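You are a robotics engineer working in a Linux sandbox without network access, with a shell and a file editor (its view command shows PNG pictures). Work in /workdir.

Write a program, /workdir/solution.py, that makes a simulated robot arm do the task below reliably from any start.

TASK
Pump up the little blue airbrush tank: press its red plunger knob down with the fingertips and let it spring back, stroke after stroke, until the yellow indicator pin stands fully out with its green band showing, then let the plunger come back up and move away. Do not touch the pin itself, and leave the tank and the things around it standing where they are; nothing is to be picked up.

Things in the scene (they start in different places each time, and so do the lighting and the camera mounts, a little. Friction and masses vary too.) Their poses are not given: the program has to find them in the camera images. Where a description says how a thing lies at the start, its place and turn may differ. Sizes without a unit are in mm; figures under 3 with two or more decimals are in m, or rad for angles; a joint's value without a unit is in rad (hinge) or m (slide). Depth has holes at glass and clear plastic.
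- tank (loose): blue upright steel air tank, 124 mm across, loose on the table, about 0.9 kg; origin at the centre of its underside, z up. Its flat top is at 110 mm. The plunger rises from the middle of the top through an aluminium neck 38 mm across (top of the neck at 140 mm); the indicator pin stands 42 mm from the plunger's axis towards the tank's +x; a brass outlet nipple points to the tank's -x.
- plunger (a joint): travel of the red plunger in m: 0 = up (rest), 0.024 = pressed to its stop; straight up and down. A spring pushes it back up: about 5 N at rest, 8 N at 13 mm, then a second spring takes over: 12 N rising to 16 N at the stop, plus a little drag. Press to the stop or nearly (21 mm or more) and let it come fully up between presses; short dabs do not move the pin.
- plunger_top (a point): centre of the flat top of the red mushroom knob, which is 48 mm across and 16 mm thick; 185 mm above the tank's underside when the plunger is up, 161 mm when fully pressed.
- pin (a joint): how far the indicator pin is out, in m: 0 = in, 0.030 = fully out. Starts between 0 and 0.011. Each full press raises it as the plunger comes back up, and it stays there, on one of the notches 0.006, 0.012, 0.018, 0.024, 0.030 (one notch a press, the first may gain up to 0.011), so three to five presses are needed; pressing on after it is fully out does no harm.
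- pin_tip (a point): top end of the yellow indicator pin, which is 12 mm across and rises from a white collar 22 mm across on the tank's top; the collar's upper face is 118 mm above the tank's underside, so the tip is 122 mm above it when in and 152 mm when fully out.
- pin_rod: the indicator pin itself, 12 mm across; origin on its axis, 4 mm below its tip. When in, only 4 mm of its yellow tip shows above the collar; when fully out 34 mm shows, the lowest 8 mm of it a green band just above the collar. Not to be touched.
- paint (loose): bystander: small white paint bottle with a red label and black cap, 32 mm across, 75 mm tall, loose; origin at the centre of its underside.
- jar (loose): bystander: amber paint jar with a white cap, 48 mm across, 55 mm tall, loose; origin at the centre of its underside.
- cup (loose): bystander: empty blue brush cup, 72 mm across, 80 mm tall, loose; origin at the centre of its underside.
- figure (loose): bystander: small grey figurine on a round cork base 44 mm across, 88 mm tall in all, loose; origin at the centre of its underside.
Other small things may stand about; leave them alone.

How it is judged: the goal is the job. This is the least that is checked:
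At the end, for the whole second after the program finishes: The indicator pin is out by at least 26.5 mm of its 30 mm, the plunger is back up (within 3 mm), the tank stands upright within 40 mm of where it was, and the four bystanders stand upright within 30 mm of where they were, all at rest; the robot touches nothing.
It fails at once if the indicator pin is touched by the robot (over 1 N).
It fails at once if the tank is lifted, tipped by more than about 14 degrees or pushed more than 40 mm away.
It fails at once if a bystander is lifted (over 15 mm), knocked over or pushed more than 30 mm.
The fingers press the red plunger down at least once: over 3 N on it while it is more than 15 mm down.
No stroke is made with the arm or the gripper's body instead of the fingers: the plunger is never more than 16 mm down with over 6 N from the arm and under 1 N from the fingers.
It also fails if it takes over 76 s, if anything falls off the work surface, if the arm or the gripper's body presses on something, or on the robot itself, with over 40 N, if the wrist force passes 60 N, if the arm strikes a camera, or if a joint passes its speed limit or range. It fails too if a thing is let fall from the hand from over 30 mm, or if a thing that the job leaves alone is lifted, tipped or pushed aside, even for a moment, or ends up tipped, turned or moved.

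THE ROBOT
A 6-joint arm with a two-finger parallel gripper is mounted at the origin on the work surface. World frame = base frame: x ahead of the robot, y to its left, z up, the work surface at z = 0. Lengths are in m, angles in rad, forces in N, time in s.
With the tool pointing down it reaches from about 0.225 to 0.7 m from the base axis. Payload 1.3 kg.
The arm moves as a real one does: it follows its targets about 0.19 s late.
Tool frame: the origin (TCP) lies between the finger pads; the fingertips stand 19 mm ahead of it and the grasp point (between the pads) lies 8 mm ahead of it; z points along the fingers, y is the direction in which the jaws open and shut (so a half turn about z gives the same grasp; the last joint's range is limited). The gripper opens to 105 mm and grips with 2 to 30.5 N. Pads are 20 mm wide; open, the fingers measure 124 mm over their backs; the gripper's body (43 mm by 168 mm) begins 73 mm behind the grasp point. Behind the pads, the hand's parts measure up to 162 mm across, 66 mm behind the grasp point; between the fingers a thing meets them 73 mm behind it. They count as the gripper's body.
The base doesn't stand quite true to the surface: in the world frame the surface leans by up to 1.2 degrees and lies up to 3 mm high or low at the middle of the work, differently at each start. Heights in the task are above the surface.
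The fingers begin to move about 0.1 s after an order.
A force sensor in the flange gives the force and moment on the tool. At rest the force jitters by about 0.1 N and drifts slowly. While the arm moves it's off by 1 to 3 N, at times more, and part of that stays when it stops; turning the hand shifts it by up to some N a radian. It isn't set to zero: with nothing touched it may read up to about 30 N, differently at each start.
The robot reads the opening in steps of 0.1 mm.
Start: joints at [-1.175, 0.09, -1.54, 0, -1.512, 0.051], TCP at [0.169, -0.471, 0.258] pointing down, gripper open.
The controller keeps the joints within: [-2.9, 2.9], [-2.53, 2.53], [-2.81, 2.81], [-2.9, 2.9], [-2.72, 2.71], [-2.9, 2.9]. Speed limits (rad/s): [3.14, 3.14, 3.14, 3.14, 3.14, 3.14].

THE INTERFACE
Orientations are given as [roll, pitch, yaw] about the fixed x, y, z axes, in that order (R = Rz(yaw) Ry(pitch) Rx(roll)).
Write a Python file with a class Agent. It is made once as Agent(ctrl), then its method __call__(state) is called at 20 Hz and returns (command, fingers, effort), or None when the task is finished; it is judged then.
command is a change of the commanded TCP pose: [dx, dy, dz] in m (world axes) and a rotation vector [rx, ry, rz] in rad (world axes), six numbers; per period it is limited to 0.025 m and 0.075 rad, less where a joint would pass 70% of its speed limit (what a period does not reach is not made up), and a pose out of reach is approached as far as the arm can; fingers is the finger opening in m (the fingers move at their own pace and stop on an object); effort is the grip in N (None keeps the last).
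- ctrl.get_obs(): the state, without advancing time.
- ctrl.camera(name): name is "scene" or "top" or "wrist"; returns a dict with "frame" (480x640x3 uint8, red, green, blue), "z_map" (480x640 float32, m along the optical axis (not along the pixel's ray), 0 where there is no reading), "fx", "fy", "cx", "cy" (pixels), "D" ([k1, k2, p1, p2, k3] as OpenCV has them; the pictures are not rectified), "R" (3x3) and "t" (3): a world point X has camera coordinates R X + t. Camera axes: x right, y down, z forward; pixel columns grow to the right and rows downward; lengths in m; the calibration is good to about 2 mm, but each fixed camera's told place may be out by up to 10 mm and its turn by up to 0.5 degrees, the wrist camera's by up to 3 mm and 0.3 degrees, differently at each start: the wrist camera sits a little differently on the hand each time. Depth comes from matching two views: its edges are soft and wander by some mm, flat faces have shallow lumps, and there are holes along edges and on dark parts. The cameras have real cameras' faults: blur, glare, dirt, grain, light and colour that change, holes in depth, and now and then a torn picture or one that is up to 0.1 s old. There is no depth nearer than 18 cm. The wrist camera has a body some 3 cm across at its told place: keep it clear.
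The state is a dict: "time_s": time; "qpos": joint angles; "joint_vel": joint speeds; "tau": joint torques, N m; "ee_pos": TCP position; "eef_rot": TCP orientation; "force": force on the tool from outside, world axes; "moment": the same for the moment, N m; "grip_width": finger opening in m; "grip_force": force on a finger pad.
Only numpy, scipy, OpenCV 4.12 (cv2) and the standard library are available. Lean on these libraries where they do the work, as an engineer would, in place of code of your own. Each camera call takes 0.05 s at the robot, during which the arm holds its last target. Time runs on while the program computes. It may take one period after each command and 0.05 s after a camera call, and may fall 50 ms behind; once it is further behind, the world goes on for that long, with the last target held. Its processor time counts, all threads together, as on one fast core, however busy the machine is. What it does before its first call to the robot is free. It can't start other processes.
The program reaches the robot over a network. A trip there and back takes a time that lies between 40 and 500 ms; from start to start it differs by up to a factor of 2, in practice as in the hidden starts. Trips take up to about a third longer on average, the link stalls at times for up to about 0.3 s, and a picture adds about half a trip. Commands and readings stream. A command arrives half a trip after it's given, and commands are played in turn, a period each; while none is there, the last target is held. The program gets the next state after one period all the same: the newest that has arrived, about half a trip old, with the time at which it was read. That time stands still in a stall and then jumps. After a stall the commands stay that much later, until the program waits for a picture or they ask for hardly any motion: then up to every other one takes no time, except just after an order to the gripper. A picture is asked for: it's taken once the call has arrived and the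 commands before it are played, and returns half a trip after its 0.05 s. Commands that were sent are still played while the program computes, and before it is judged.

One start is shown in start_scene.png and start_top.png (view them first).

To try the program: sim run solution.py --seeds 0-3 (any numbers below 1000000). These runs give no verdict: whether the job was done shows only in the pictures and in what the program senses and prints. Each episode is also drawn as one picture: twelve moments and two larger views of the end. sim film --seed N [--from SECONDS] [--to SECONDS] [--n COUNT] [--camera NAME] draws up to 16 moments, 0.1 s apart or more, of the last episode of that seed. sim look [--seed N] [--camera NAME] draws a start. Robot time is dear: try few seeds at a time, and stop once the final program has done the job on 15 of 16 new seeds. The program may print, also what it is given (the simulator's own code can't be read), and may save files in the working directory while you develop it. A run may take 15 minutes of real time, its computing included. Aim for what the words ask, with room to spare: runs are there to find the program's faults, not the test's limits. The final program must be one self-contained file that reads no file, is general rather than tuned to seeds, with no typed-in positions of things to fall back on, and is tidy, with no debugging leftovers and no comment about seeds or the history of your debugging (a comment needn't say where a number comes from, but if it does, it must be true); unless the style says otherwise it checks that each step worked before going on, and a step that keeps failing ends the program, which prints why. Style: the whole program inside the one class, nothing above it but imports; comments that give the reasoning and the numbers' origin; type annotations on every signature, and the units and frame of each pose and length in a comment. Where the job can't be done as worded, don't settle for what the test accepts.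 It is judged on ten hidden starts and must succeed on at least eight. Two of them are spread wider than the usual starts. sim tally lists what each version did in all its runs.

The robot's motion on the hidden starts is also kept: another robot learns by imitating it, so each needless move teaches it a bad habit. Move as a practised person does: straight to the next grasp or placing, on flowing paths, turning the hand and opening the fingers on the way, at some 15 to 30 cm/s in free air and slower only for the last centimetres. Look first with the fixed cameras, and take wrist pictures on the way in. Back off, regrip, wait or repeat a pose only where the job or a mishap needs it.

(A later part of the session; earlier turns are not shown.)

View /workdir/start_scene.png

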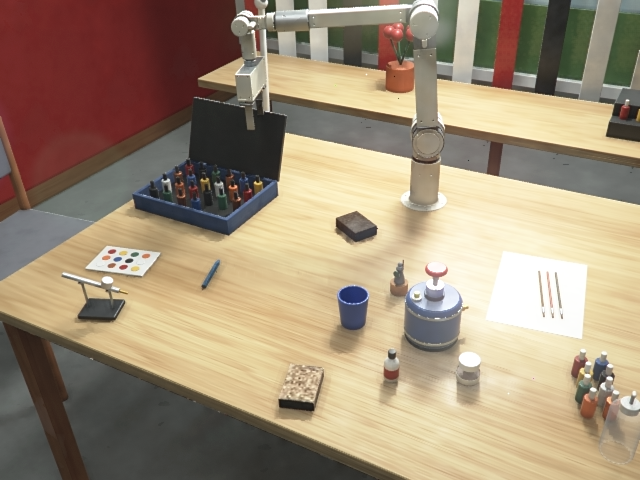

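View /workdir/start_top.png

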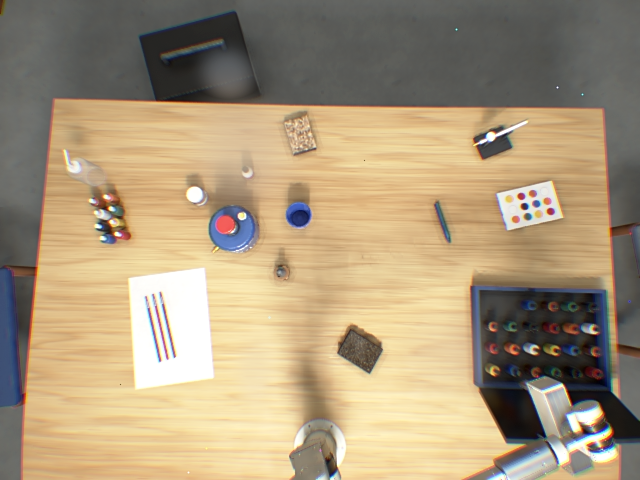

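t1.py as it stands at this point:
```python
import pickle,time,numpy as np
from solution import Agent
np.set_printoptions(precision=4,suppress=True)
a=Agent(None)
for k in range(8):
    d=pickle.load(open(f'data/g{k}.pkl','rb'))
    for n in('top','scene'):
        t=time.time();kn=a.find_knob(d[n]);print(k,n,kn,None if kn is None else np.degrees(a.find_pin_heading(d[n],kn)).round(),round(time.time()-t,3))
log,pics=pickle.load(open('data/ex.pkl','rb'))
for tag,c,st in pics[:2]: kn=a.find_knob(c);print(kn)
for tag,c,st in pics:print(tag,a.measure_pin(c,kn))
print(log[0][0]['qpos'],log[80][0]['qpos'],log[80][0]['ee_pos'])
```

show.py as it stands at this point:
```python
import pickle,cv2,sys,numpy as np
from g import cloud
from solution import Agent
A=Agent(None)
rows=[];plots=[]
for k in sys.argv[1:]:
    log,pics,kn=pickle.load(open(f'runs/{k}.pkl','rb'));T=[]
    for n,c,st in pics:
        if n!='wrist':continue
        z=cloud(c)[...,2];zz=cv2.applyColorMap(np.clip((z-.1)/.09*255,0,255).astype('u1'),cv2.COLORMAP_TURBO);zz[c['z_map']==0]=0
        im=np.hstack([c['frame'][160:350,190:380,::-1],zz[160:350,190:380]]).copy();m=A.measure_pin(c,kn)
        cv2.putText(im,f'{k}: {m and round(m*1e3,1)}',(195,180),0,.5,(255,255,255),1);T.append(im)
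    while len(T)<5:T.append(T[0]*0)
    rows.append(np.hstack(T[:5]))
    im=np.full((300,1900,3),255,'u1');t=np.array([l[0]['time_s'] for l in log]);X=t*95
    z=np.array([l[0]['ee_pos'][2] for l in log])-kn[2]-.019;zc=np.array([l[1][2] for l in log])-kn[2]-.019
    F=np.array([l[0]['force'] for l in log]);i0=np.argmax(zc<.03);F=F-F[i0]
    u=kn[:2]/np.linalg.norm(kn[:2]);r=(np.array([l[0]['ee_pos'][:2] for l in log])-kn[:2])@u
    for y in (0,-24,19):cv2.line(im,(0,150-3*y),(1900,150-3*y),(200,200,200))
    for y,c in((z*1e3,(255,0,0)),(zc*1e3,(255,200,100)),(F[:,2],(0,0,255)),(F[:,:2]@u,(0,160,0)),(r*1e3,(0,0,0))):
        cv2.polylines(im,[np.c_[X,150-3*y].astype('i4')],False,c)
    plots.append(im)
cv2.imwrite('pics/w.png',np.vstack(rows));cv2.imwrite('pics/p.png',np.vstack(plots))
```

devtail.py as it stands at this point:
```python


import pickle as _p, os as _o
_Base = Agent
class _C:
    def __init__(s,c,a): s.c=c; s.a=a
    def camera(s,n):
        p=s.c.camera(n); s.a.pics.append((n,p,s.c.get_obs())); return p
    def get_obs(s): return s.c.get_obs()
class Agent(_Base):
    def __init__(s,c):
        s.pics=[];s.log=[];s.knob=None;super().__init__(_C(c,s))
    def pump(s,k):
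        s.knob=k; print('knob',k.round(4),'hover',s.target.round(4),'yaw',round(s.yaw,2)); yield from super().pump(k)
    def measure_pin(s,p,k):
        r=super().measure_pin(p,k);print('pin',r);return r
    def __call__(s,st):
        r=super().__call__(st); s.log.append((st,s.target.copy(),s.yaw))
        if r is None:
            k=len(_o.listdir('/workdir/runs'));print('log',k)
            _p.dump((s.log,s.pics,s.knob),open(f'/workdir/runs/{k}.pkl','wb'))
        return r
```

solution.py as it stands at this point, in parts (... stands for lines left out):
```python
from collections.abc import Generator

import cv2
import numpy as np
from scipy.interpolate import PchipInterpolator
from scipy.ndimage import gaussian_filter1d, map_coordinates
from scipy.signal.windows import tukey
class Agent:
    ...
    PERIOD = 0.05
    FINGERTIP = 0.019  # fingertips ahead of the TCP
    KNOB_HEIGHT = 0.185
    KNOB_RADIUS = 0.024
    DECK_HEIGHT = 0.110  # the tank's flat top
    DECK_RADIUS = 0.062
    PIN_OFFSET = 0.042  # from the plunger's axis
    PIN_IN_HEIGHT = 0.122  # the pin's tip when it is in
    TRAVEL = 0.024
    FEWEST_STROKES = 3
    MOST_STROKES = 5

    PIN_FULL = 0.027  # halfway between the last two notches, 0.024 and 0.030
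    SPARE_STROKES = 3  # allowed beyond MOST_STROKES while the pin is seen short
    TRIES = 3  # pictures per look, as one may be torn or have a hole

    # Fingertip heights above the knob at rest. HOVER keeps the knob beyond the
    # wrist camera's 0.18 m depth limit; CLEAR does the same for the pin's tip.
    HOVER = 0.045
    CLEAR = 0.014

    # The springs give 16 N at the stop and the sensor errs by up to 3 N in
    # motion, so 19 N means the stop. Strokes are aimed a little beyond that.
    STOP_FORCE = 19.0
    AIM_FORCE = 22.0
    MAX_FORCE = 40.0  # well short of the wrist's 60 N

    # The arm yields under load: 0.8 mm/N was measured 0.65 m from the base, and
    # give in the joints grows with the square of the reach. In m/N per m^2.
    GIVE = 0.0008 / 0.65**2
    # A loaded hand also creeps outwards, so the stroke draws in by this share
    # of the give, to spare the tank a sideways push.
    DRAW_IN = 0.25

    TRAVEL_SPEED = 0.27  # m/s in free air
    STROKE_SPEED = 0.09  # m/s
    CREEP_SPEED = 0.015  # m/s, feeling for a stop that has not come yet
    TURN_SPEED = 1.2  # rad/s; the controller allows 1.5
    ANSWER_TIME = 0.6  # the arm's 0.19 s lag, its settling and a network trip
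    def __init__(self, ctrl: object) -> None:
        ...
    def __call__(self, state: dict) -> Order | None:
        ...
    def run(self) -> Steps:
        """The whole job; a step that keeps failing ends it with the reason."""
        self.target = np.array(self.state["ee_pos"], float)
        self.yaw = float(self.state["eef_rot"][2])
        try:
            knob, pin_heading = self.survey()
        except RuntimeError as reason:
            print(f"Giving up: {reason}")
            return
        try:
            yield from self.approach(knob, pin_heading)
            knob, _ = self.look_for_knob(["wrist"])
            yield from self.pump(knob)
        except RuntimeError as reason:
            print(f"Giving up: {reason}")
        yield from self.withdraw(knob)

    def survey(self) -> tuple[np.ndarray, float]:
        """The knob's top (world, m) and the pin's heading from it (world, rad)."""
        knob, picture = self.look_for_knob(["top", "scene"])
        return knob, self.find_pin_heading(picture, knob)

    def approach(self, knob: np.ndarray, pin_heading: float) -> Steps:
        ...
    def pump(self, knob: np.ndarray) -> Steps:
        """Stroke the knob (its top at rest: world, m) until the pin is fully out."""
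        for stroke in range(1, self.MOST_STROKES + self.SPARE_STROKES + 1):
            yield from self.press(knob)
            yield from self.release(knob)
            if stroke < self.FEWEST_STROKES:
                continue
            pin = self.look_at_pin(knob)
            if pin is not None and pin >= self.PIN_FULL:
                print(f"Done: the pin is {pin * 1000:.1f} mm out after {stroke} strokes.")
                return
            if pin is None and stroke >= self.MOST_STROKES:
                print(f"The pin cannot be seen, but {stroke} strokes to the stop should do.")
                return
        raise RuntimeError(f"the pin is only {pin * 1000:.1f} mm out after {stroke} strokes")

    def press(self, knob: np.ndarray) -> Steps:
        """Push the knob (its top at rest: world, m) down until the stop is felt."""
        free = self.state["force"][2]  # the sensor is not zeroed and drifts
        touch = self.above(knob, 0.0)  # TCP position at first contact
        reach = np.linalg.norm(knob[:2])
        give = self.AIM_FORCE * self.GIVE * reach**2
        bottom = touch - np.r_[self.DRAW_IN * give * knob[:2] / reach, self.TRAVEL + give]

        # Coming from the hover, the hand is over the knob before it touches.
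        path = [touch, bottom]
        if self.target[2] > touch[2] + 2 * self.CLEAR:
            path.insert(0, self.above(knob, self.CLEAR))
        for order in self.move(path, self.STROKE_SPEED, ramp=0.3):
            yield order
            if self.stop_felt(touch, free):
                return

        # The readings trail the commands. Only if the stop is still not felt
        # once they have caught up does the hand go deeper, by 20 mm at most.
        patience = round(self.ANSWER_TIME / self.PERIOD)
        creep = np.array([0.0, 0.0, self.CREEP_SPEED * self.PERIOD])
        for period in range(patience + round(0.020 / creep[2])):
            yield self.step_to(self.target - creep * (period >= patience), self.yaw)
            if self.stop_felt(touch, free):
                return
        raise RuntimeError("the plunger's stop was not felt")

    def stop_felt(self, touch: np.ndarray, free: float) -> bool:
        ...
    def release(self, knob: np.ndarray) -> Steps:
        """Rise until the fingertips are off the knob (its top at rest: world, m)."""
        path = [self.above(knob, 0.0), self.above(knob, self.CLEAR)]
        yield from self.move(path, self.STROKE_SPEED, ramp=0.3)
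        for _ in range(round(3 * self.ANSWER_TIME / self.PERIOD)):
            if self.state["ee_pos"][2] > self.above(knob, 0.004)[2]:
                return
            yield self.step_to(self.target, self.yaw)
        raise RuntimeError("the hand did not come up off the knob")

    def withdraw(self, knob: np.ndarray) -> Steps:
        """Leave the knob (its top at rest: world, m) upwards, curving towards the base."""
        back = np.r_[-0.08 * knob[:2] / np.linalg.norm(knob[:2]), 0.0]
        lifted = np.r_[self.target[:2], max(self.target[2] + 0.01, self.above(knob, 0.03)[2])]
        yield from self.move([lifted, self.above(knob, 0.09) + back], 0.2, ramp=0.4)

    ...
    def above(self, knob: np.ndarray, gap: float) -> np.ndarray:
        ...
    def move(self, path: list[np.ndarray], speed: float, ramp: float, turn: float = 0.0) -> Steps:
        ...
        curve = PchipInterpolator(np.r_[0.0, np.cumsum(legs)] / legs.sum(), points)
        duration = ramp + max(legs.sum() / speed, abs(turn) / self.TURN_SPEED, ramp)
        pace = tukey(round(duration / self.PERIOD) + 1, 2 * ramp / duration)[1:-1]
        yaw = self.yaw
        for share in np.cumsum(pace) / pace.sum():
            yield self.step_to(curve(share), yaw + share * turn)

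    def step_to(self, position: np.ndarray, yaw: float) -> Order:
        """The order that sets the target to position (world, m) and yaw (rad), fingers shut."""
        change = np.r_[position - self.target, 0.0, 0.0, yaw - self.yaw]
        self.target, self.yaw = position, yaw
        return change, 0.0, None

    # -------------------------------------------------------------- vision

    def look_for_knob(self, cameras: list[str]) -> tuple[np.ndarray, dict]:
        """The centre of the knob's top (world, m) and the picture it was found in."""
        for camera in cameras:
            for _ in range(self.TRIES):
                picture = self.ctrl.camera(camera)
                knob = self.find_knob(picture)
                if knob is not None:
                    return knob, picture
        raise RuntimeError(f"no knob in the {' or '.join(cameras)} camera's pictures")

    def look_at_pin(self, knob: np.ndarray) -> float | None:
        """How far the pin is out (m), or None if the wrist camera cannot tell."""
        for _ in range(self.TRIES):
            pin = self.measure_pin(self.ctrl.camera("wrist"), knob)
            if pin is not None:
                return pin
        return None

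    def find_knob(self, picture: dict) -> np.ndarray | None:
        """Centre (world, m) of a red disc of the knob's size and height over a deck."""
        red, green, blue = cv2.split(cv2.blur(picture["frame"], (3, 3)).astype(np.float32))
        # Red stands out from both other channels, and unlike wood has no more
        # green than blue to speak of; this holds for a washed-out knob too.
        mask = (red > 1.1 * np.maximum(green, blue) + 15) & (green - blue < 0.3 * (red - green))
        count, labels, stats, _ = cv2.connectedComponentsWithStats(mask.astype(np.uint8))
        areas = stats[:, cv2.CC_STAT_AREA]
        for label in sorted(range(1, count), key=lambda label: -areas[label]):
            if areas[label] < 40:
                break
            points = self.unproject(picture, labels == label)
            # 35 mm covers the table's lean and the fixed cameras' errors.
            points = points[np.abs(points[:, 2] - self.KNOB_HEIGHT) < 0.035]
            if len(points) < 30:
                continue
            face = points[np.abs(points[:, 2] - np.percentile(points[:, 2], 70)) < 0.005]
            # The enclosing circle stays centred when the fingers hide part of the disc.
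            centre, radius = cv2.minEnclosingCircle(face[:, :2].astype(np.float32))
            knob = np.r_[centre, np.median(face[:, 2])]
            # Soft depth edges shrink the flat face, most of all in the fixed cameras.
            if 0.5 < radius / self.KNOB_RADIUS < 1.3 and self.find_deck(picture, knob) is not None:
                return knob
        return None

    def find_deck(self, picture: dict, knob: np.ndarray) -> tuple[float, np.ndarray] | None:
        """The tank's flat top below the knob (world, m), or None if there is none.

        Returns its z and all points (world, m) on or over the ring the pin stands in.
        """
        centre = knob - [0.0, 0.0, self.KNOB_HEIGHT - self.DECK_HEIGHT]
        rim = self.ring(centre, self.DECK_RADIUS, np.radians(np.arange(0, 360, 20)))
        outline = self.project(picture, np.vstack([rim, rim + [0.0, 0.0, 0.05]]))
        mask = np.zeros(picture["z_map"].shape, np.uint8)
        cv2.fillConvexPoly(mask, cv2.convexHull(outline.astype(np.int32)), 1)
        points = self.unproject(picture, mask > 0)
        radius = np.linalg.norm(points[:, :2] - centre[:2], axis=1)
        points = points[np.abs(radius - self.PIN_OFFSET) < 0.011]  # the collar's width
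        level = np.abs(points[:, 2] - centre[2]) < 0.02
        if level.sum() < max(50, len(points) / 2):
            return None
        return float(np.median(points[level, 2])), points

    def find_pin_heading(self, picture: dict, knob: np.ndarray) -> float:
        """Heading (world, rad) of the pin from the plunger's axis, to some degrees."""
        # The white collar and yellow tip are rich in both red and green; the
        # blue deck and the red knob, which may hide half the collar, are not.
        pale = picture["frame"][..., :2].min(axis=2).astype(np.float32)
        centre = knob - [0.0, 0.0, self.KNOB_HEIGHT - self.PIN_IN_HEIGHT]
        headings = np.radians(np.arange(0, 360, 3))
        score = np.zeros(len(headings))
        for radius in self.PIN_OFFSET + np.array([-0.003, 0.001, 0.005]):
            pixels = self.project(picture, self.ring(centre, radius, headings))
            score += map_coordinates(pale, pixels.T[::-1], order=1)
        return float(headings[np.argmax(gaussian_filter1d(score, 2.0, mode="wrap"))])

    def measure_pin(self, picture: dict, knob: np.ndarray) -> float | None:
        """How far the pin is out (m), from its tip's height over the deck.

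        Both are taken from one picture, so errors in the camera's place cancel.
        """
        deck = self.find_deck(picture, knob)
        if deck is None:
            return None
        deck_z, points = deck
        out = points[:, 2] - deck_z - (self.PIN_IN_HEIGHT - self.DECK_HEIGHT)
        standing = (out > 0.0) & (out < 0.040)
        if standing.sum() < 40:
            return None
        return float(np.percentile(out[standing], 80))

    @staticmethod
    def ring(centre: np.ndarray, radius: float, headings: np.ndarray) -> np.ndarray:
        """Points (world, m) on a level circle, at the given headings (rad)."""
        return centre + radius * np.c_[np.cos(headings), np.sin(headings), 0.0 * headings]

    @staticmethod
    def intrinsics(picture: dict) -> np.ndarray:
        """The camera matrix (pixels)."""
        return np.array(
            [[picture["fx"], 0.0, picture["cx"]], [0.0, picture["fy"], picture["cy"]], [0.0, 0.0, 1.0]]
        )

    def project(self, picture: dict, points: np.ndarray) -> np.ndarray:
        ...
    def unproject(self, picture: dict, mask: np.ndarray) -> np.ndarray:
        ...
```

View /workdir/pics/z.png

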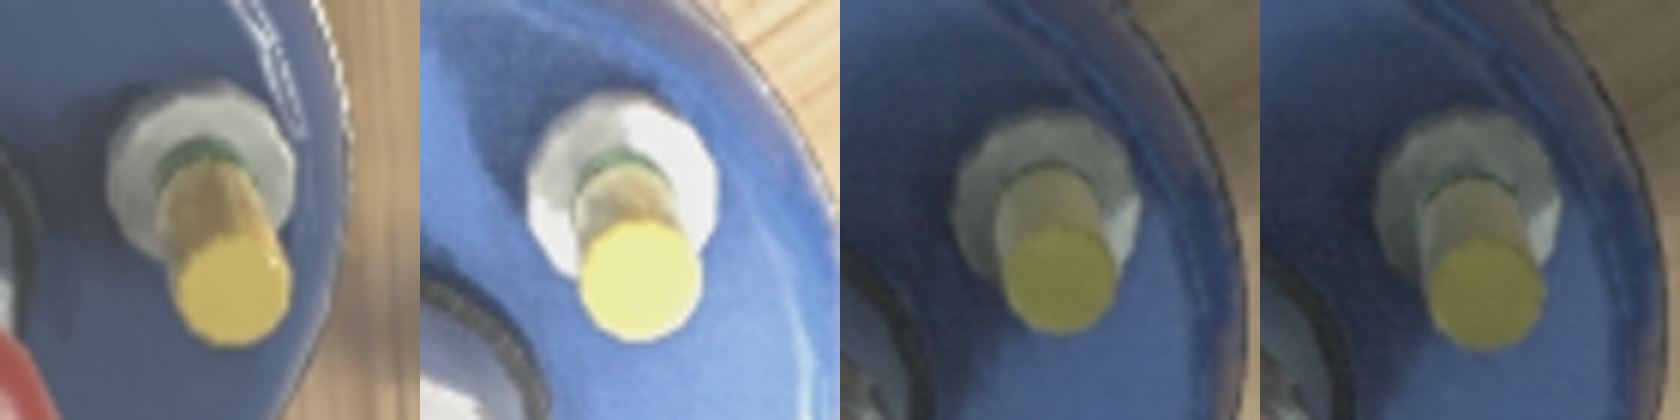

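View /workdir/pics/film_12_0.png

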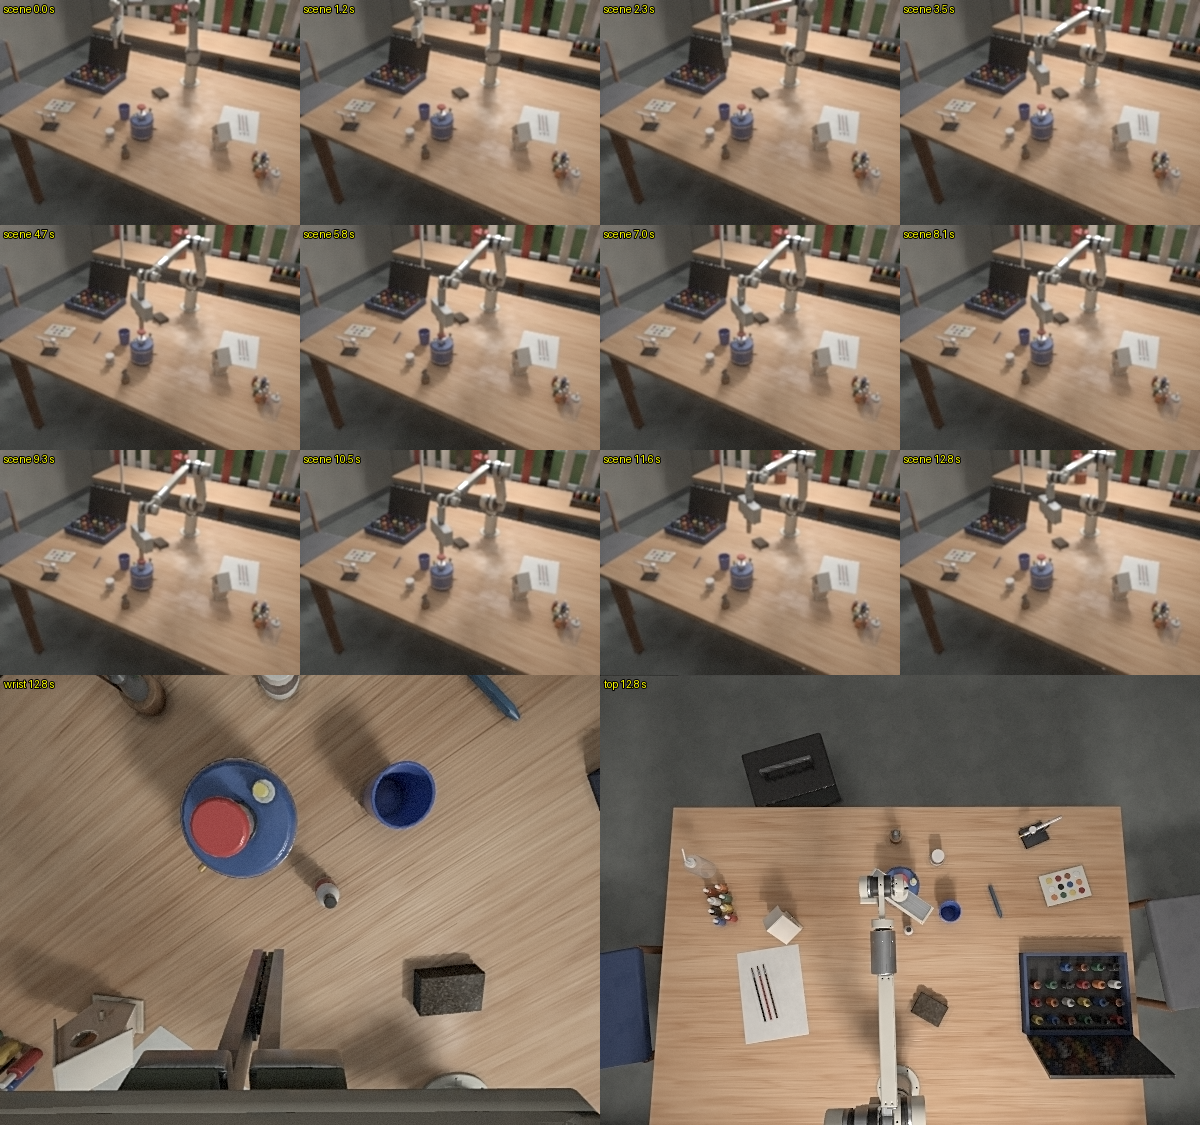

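```bash
cd /workdir; python3 - <<'E'
s=open('solution.py').read()
def rep(a,b):
    global s
    assert s.count(a)==1,a
    s=s.replace(a,b)
def between(a,b,new):
    global s
    i=s.index(a);j=s.index(b,i);s=s[:i]+new+s[j:]
rep("import Generator","import Callable, Generator")
rep("DRAW_IN = 0.25","DRAW_IN = 0.45")
rep("""            yield from self.approach(knob, pin_heading)
            knob, _ = self.look_for_knob(["wrist"])
""","""            yield from self.approach(knob, pin_heading)
            knob = self.look_closer(knob)
            yield from self.wait_until(self.on_target, "the hand did not get above the knob")
""")
between("    def survey(","    def pump(",'''    def approach(self, knob: np.ndarray, pin_heading: float | None) -> Steps:
        """Go straight to above the knob (world, m), shutting and turning the hand.

        pin_heading is the pin's heading from the knob (world, rad), if known.
        """
        # The base swings round on the way. Letting the hand follow half of that
        # swing keeps both its own turn and the last joint's well within range.
        swing = np.arctan2(knob[1], knob[0]) - np.arctan2(self.target[1], self.target[0])
        turn = swing / 2
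        if pin_heading is not None:
            # With the camera 0.7 to 1.4 rad to either side of the pin, neither the
            # knob nor the fingers hide it. Take the nearest such yaw.
            aside = np.linspace(0.7, 1.4, 15)
            yaws = pin_heading + np.r_[aside, -aside]
            extra = (yaws - self.yaw - turn + np.pi) % (2 * np.pi) - np.pi
            turn += extra[np.argmin(np.abs(extra))]
        hover = self.above(knob, self.HOVER)
        yield from self.move([hover], self.TRAVEL_SPEED, ramp=0.9, turn=turn)

''')
between("        for _ in range(round(3 * self.ANSWER_TIME","    def withdraw(",'''        off = self.above(knob, 0.004)[2]  # more than the error in the knob's height
        yield from self.wait_until(
            lambda: self.state["ee_pos"][2] > off, "the hand did not come up off the knob"
        )

''')
rep('''    def step_to(''','''    def on_target(self) -> bool:
        """Whether the TCP is within 15 mm of its target, near enough for a 48 mm knob."""
        return bool(np.linalg.norm(self.state["ee_pos"] - self.target) < 0.015)

    def wait_until(self, done: Callable[[], bool], complaint: str) -> Steps:
        """Hold the target until done() holds, allowing for a stalled link."""
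        for _ in range(round(4 * self.ANSWER_TIME / self.PERIOD)):
            if done():
                return
            yield self.step_to(self.target, self.yaw)
        raise RuntimeError(complaint)

    def step_to(''')
between("    def look_for_knob(","    def look_at_pin(",'''    def survey(self) -> tuple[np.ndarray, float | None]:
        """The knob's top (world, m) and the pin's heading from it (world, rad).

        The scene camera stands in if the top one fails. It gives no heading, as
        from there the plunger's neck often hides the pin.
        """
        for camera in ("top", "scene"):
            for _ in range(self.TRIES):
                picture = self.ctrl.camera(camera)
                knob = self.find_knob(picture)
                if knob is not None:
                    return knob, self.find_pin_heading(picture, knob) if camera == "top" else None
        raise RuntimeError("neither fixed camera shows the knob")

    def look_closer(self, rough: np.ndarray) -> np.ndarray:
        """The knob's top (world, m) from the wrist camera, given its rough place."""
        for _ in range(self.TRIES):
            picture = self.ctrl.camera("wrist")
            self.state = self.ctrl.get_obs()
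            # The fixed cameras may be 25 mm out. Nothing else is this high here,
            # so depth alone will do, whatever the exposure does to the colours.
            points = self.points_over(picture, rough - [0.0, 0.0, 0.025], 0.055, 0.05)
            knob = self.fit_knob(picture, points[np.abs(points[:, 2] - rough[2]) < 0.025])
            if knob is not None:
                return knob
        raise RuntimeError("the wrist camera does not show the knob")

''')
between("    def find_knob(","    def find_pin_heading(",'''    def find_knob(self, picture: dict) -> np.ndarray | None:
        """The knob's top (world, m): the largest red patch with its height and shape."""
        red, green, blue = cv2.split(cv2.blur(picture["frame"], (3, 3)).astype(np.float32))
        # Red stands out from both other channels, and unlike wood has no more
        # green than blue to speak of; this holds for a washed-out knob too.
        mask = (red > 1.1 * np.maximum(green, blue) + 15) & (green - blue < 0.3 * (red - green))
        count, labels, stats, _ = cv2.connectedComponentsWithStats(mask.astype(np.uint8))
        areas = stats[:, cv2.CC_STAT_AREA]
        for label in sorted(range(1, count), key=lambda label: -areas[label]):
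            if areas[label] < self.FEWEST_POINTS:
                break
            points = self.unproject(picture, labels == label)
            # 35 mm covers the table's lean and the fixed cameras' errors.
            knob = self.fit_knob(picture, points[np.abs(points[:, 2] - self.KNOB_HEIGHT) < 0.035])
            if knob is not None:
                return knob
        return None

    def fit_knob(self, picture: dict, points: np.ndarray) -> np.ndarray | None:
        """Centre of the top of points (world, m), if they make a knob over a deck."""
        if len(points) < self.FEWEST_POINTS:
            return None
        upper = np.percentile(points[:, 2], 70, method="nearest")
        face = points[np.abs(points[:, 2] - upper) < 0.005]
        # The enclosing circle stays centred when the fingers hide part of the disc.
        centre, radius = cv2.minEnclosingCircle(face[:, :2].astype(np.float32))
        knob = np.r_[centre, np.median(face[:, 2])]
        # Soft depth edges shrink the flat face, most of all in the fixed cameras.
        if 0.5 < radius / self.KNOB_RADIUS < 1.3 and self.find_deck(picture, knob) is not None:
            return knob
        return None

    def find_deck(self, picture: dict, knob: np.ndarray) -> tuple[float, np.ndarray] | None:
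        """The tank's flat top all round and below the knob (world, m), if there is one.

        Returns its z and all points (world, m) on or over the ring the pin stands in.
        """
        centre = knob - [0.0, 0.0, self.KNOB_HEIGHT - self.DECK_HEIGHT]
        points = self.points_over(picture, centre, self.DECK_RADIUS, 0.05)
        radius = np.linalg.norm(points[:, :2] - centre[:2], axis=1)
        points = points[np.abs(radius - self.PIN_OFFSET) < 0.011]  # the collar's width
        deck = points[np.abs(points[:, 2] - centre[2]) < 0.02]
        if len(deck) < max(self.FEWEST_POINTS, len(points) / 2):
            return None
        # Half a ring has its centroid 27 mm off the axis; allow a little less than half.
        if np.linalg.norm(deck[:, :2].mean(axis=0) - centre[:2]) > 0.032:
            return None
        return float(np.median(deck[:, 2])), points

''')
between("        out = points[:, 2] - deck_z","    @staticmethod\n    def ring",'''        points = points - [0.0, 0.0, deck_z + self.PIN_IN_HEIGHT - self.DECK_HEIGHT]
        pin = points[(points[:, 2] > 0.0) & (points[:, 2] < 0.036)]
        if len(pin) < self.FEWEST_POINTS:
            return None
        upper = np.percentile(pin[:, 2], 85, method="nearest")
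        tip = pin[np.abs(pin[:, 2] - upper) < 0.002]
        # The 12 mm tip fills some 300 pixels. Far fewer, or scattered ones, are
        # the flank under a hole in the depth or the fringe of the knob.
        tip = tip[np.linalg.norm(tip - np.median(tip, axis=0), axis=1) < 0.008]
        return float(np.median(tip[:, 2])) if len(tip) >= 80 else None

    def points_over(
        self, picture: dict, centre: np.ndarray, radius: float, height: float
    ) -> np.ndarray:
        """Points (world, m) seen within the outline of an upright cylinder.

        centre is the middle of its underside (world, m); radius and height are in m.
        """
        rim = self.ring(centre, radius, np.radians(np.arange(0, 360, 20)))
        outline = self.project(picture, np.vstack([rim, rim + [0.0, 0.0, height]]))
        mask = np.zeros(picture["z_map"].shape, np.uint8)
        cv2.fillConvexPoly(mask, cv2.convexHull(outline.astype(np.int32)), 1)
        return self.unproject(picture, mask > 0)

''')
rep("""have a hole
""","""have a hole
    FEWEST_POINTS = 30  # the knob fills some 300 pixels even in the fixed cameras
""")
rep("CLEAR does the same","CLEAR does the same")
open('solution.py','w').write(s)
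E
cat > t3.py <<'E'
import pickle,glob,numpy as np
from solution import Agent
np.set_printoptions(precision=4,suppress=True)
class C:
    def camera(s,n):return s.p
    def get_obs(s):return {}
c=C();a=Agent(c)
for f in sorted(glob.glob('runs/*.pkl')):
    log,pics,kn=pickle.load(open(f,'rb'));k=a.find_knob(pics[0][1]);W=[p for n,p,_ in pics if n=='wrist'];c.p=W[0]
    print(f,k,a.look_closer(k),kn,[a.measure_pin(p,kn) for p in W])
E
python3 t1.py 2>&1| cut -c1-60; python3 t3.py
```

```text
0 top [ 0.6521 -0.0126  0.1865] 279.0 0.13
0 scene [ 0.6402 -0.0039  0.1933] 192.0 0.08
1 top [0.6036 0.0074 0.1907] 183.0 0.042
1 scene [0.5916 0.0215 0.1723] 177.0 0.095
2 top [0.6198 0.1161 0.1781] 270.0 0.05
2 scene [0.6284 0.1011 0.1674] 255.0 0.033
3 top [0.6412 0.1327 0.1785] 276.0 0.056
3 scene [0.6532 0.1371 0.1965] 183.0 0.048
4 top [ 0.5845 -0.0206  0.1813] 204.0 0.064
4 scene [ 0.5969 -0.0179  0.1792] 234.0 0.041
5 top [0.5419 0.0456 0.1871] 231.0 0.044
5 scene [0.5613 0.0467 0.1868] 216.0 0.04
6 top [0.6171 0.205  0.1833] 126.0 0.033
6 scene [0.6206 0.1937 0.1873] 216.0 0.037
7 top [0.5978 0.1651 0.1868] 30.0 0.069
7 scene [0.5977 0.1712 0.1914] 180.0 0.078
[ 0.6461 -0.0106  0.1872]
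[ 0.6459 -0.0103  0.1872]
hover None
hover2 0.0067355291522943755
s0 0.01038628128567963
s0b 0.010591223958784271
s1 0.010461427187193048
s1b 0.01082569200086346
s2 0.01079827358315355
s2b 0.010806750632040965
s2 1.6 0.010765634991236964
s2 2.0 0.01039378994643747
s2 0.6 0.010791191179236603
s2 0 0.011449563640774332
s2 -0.6 0.011257263652465474
s2 -1.2 0.011406978868151299
s2 1.2 0.01064136036113432
s3 0.010635208380783842
s3b 0.010835196235110936
s3 1.6 0.010730629919490975
s3 2.0 0.01065381365858549
s3 0.6 0.011093853897716735
s3 0 0.01124430115067003
s3 -0.6 0.01135244437336029
s3 -1.2 0.011444729835704867
s3 1.2 0.010916446104634756
[-1.1755  0.0909 -1.5419  0.0001 -1.5115  0.0505] [ 0.0188  
runs/0.pkl [0.6036 0.0074 0.1907] [0.5937 0.0103 0.1835] [0.5937 0.0103 0.1835] [0.009487008885345219, 0.02915809753320893]
runs/1.pkl [ 0.6521 -0.0126  0.1865] [ 0.6458 -0.0099  0.1872] [ 0.6458 -0.0099  0.1872] [0.0069647731066442425, 0.028510972972037626]
runs/2.pkl [0.6198 0.1161 0.1781] [0.6268 0.1051 0.1846] [0.6268 0.1051 0.1846] [0.005312014428268078, 0.023043048615369474, 0.029001406294873258]
```

```bash
cd /workdir; sed -i 's/    PIN_FULL = 0.027 .*/    PIN_FULL = 0.0265  # the last two notches, 24 and 30 mm, read about 23 and 29 mm/' solution.py; mv runs runs_a; mkdir runs; cat solution.py devtail.py > dev.py; sim run dev.py --seeds 4-7; python3 show.py 0 1 2 3
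```

View /workdir/pics/w.png

View /workdir/pics/p.png

```text
seed 4: ran (13.82 s, 0.09 s of it while the program computed)
  peaks (forces smoothed over 0.04 s; joint_speed as a share of its limit): {'wrist_N': 32.51, 'joint_speed': 0.22}
  printed:
    knob [0.6508 0.138  0.1832] hover [0.6412 0.1327 0.2425] yaw -0.52
    pin 0.029308287648672313
    Done: the pin is 29.3 mm out after 3 strokes.
    log 1
seed 5: ran (13.72 s, 0.09 s of it while the program computed)
  peaks (forces smoothed over 0.04 s; joint_speed as a share of its limit): {'wrist_N': 28.82, 'joint_speed': 0.23}
  printed:
    knob [0.6182 0.2072 0.1863] hover [0.6171 0.205  0.2473] yaw 0.8
    pin 0.029410750995560897
    Done: the pin is 29.4 mm out after 3 strokes.
    log 2
seed 6: ran (17.83 s, 0.07 s of it while the program computed)
  peaks (forces smoothed over 0.04 s; joint_speed as a share of its limit): {'wrist_N': 30.11, 'joint_speed': 0.21}
  printed:
    knob [0.5472 0.0495 0.1901] hover [0.5419 0.0456 0.2511] yaw -0.85
    pin 0.023519762295398566
    pin 0.029342372894907903
    Done: the pin is 29.3 mm out after 4 strokes.
    log 3
seed 7: ran (13.43 s, 0.12 s of it while the program computed)
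  peaks (forces smoothed over 0.04 s; joint_speed as a share of its limit): {'wrist_N': 26.97, 'joint_speed': 0.21}
  printed:
    knob [0.602  0.1642 0.1898] hover [0.5978 0.1651 0.2508] yaw -0.48
    pin 0.030062695092339428
    Done: the pin is 30.1 mm out after 3 strokes.
    log 0
seed 4 drawn, picture: /workdir/pics/film_16_4.png
seed 5 drawn, picture: /workdir/pics/film_16_5.png
seed 6 drawn, picture: /workdir/pics/film_16_6.png
seed 7 drawn, picture: /workdir/pics/film_16_7.png
4 run
```

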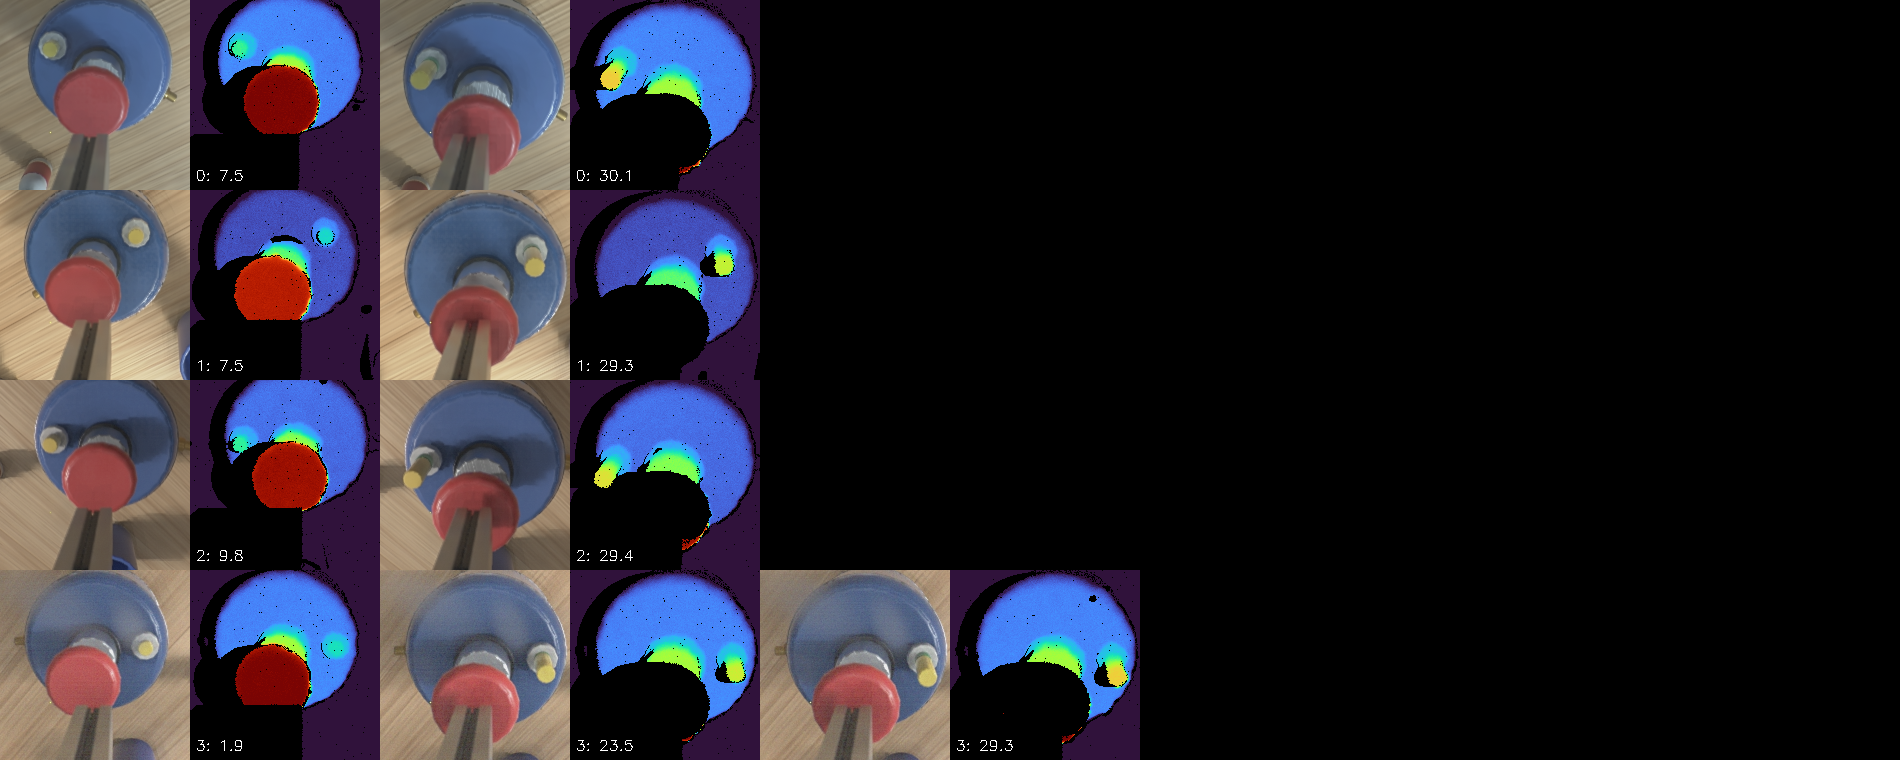

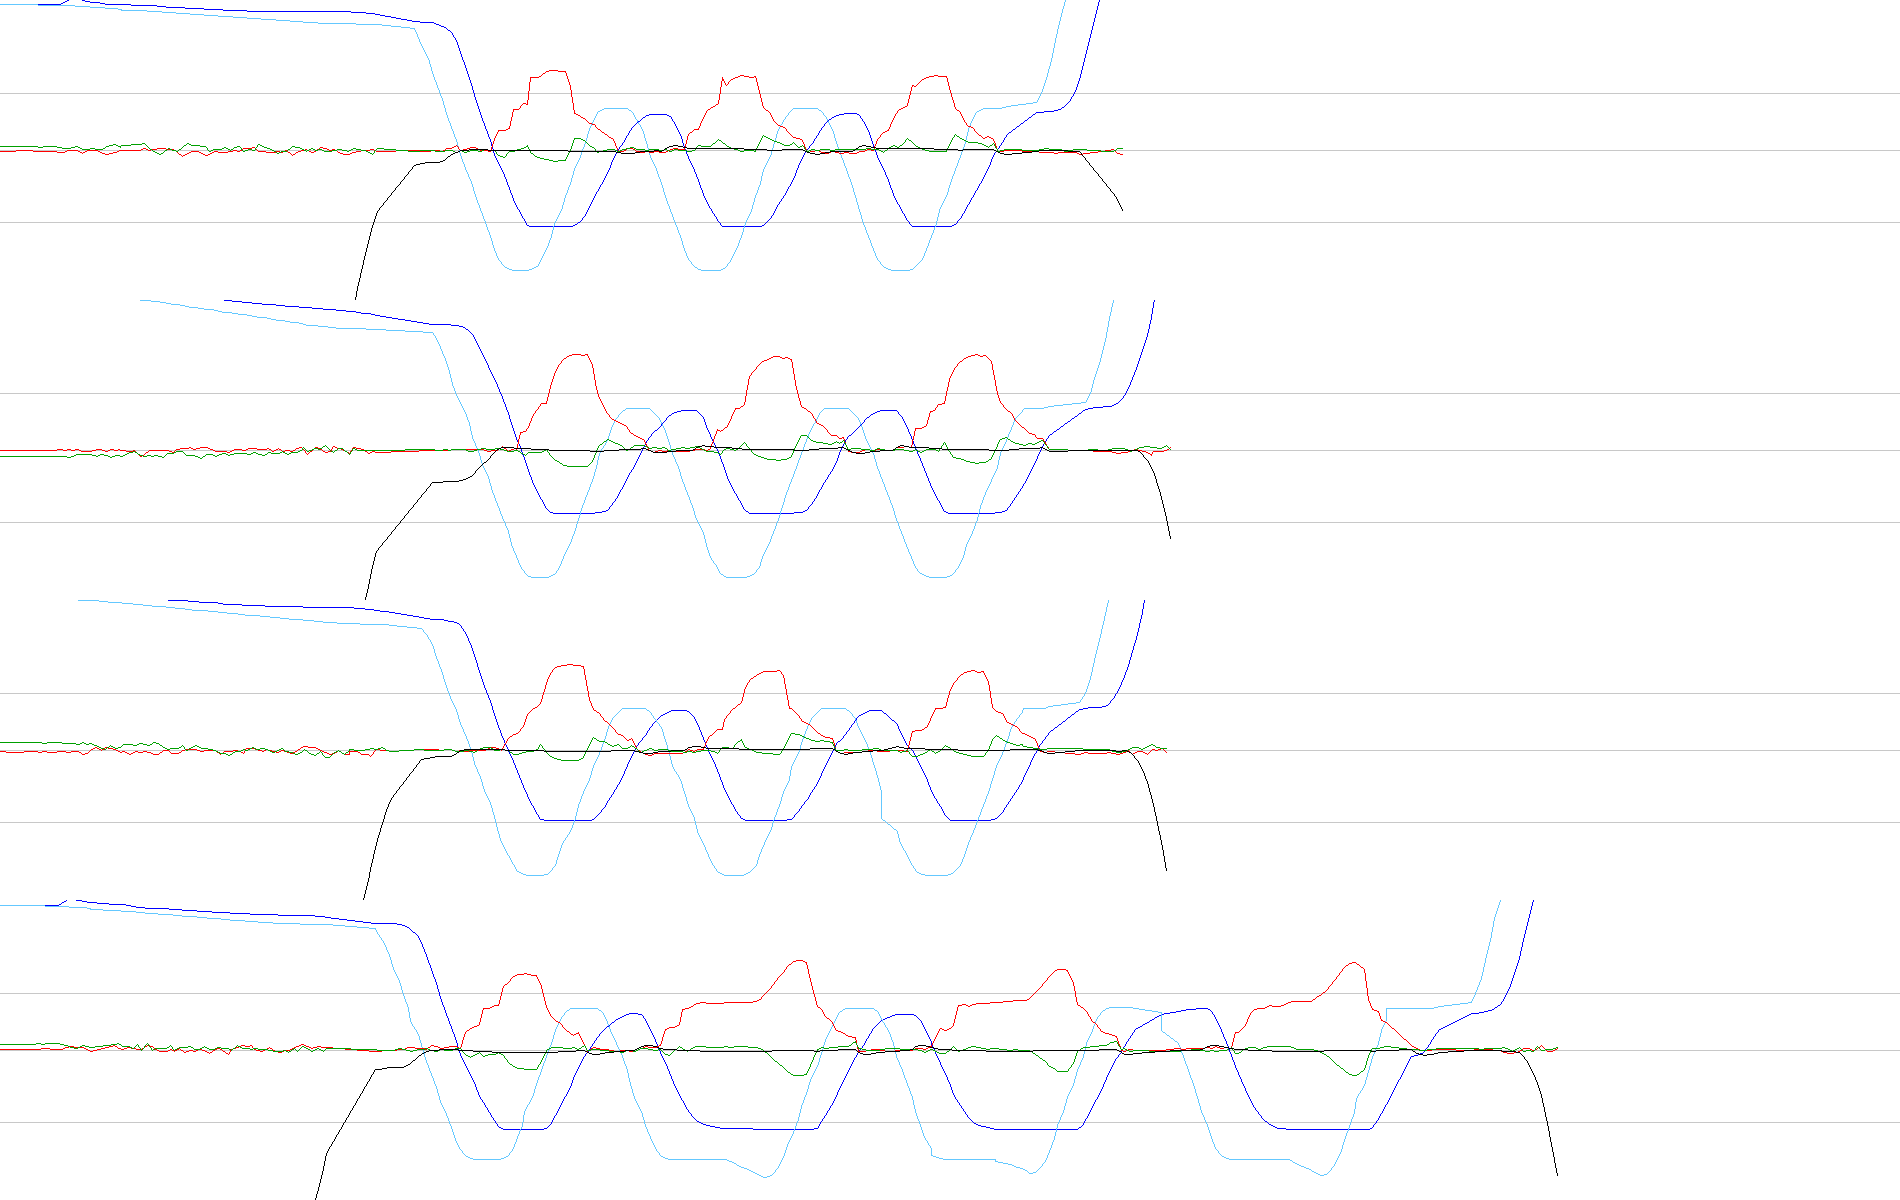

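```bash
cd /workdir; python3 - <<'E'
s=open('solution.py').read()
def rep(a,b):
    global s
    assert s.count(a)==1,a
    s=s.replace(a,b)
rep("""    # The arm yields under load: 0.8 mm/N was measured 0.65 m from the base, and
    # give in the joints grows with the square of the reach. In m/N per m^2.
    GIVE = 0.0008 / 0.65**2
""","""    # The arm yields under load: about 0.8 mm/N was measured 0.65 m from the base,
    # and less nearer in. In m/N per m of reach.
    GIVE = 0.0008 / 0.65
""")
rep("self.GIVE * reach**2","self.GIVE * reach")
rep("""        # The base swings round on the way. Letting the hand follow half of that
        # swing keeps both its own turn and the last joint's well within range.
""","""        # The base swings round on the way. Letting the hand follow most of that swing
        # leaves the last joint room for the turn towards the pin, 1.9 rad at most.
""")
rep("turn = swing / 2","turn = swing * 2 / 3")
rep("""            # With the camera 0.7 to 1.4 rad to either side of the pin, neither the
            # knob nor the fingers hide it. Take the nearest such yaw.
            aside = np.linspace(0.7, 1.4, 15)
            yaws = pin_heading + np.r_[aside, -aside]
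""","""            # Take the nearest yaw that puts the camera a little to one side of the
            # pin. One range is shorter, as the knob's depth shadow falls on that side.
            yaws = pin_heading + np.r_[np.linspace(-1.1, -0.5, 13), np.linspace(0.5, 1.4, 19)]
""")
rep('''        for stroke in range(1, self.MOST_STROKES + self.SPARE_STROKES + 1):
            yield from self.press(knob)
''','''        seen = knob
        for stroke in range(1, self.MOST_STROKES + self.SPARE_STROKES + 1):
            yield from self.press(knob)
            # The stop tells the knob's height better than the camera, which may be 4 mm out.
            error = self.state["ee_pos"][2] - self.above(seen, -self.TRAVEL)[2]
            knob = seen + [0.0, 0.0, np.clip(error, -0.004, 0.004)]
''')
open('solution.py','w').write(s)
E
mv runs runs_b; mkdir runs; cat solution.py devtail.py > dev.py
# stress: hand turned to both extremes; and top camera blinded
cat dev.py > dev2.py; cat >> dev2.py <<'E'
    def survey(s):
        k,h=super().survey(); return k,h
    def find_knob(s,p):
        return None if s.pics[-1][0]=='top' else super().find_knob(p)
E
cat dev.py > dev3.py; cat >> dev3.py <<'E'
    def move(s,path,speed,ramp,turn=0.):
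        return super().move(path,speed,ramp,turn=(-1.0 if turn else 0.))
E
sim run dev.py --seeds 6; sim run dev2.py --seeds 8;  sim run dev3.py --seeds 7; python3 show.py 0 1 2; python3 -c "
import pickle
for k in range(3): print(pickle.load(open(f'runs/{k}.pkl','rb'))[0][-40][0]['qpos'].round(2))"
```

View /workdir/pics/w.png

View /workdir/pics/p.png

```text
seed 6: ran (15.45 s)
  peaks (forces smoothed over 0.04 s; joint_speed as a share of its limit): {'wrist_N': 32.31, 'joint_speed': 0.21}
  printed:
    knob [0.5475 0.0494 0.1901] hover [0.5419 0.0456 0.2511] yaw -0.85
    pin 0.02338761796343869
    pin 0.029431866835743198
    Done: the pin is 29.4 mm out after 4 strokes.
    log 0
seed 6 drawn, picture: /workdir/pics/film_17_6.png
1 run
seed 8: ran (17.27 s)
  peaks (forces smoothed over 0.04 s; joint_speed as a share of its limit): {'wrist_N': 31.7, 'joint_speed': 0.21}
  printed:
    knob [0.5313 0.0872 0.1852] hover [0.5454 0.0847 0.2401] yaw -0.31
    pin 0.022824001746238623
    pin 0.029112783327119862
    Done: the pin is 29.1 mm out after 4 strokes.
    log 1
seed 8 drawn, picture: /workdir/pics/film_18_8.png
1 run
seed 7: ran (18.98 s)
  peaks (forces smoothed over 0.04 s; joint_speed as a share of its limit): {'wrist_N': 28.4, 'joint_speed': 0.33}
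  printed:
    knob [0.6007 0.1639 0.1897] hover [0.5978 0.1651 0.2508] yaw -2.23
    pin None
    pin None
    pin None
    pin None
    pin None
    pin None
    pin None
    pin None
    pin None
    The pin cannot be seen, but 5 strokes to the stop should do.
    log 2
seed 7 drawn, picture: /workdir/pics/film_19_7.png
1 run
[ 0.14  0.25 -1.52  0.   -1.35  0.99]
[ 0.21  0.22 -1.56 -0.   -1.34  0.52]
[ 0.31  0.48 -1.23  0.   -1.41  2.53]
```

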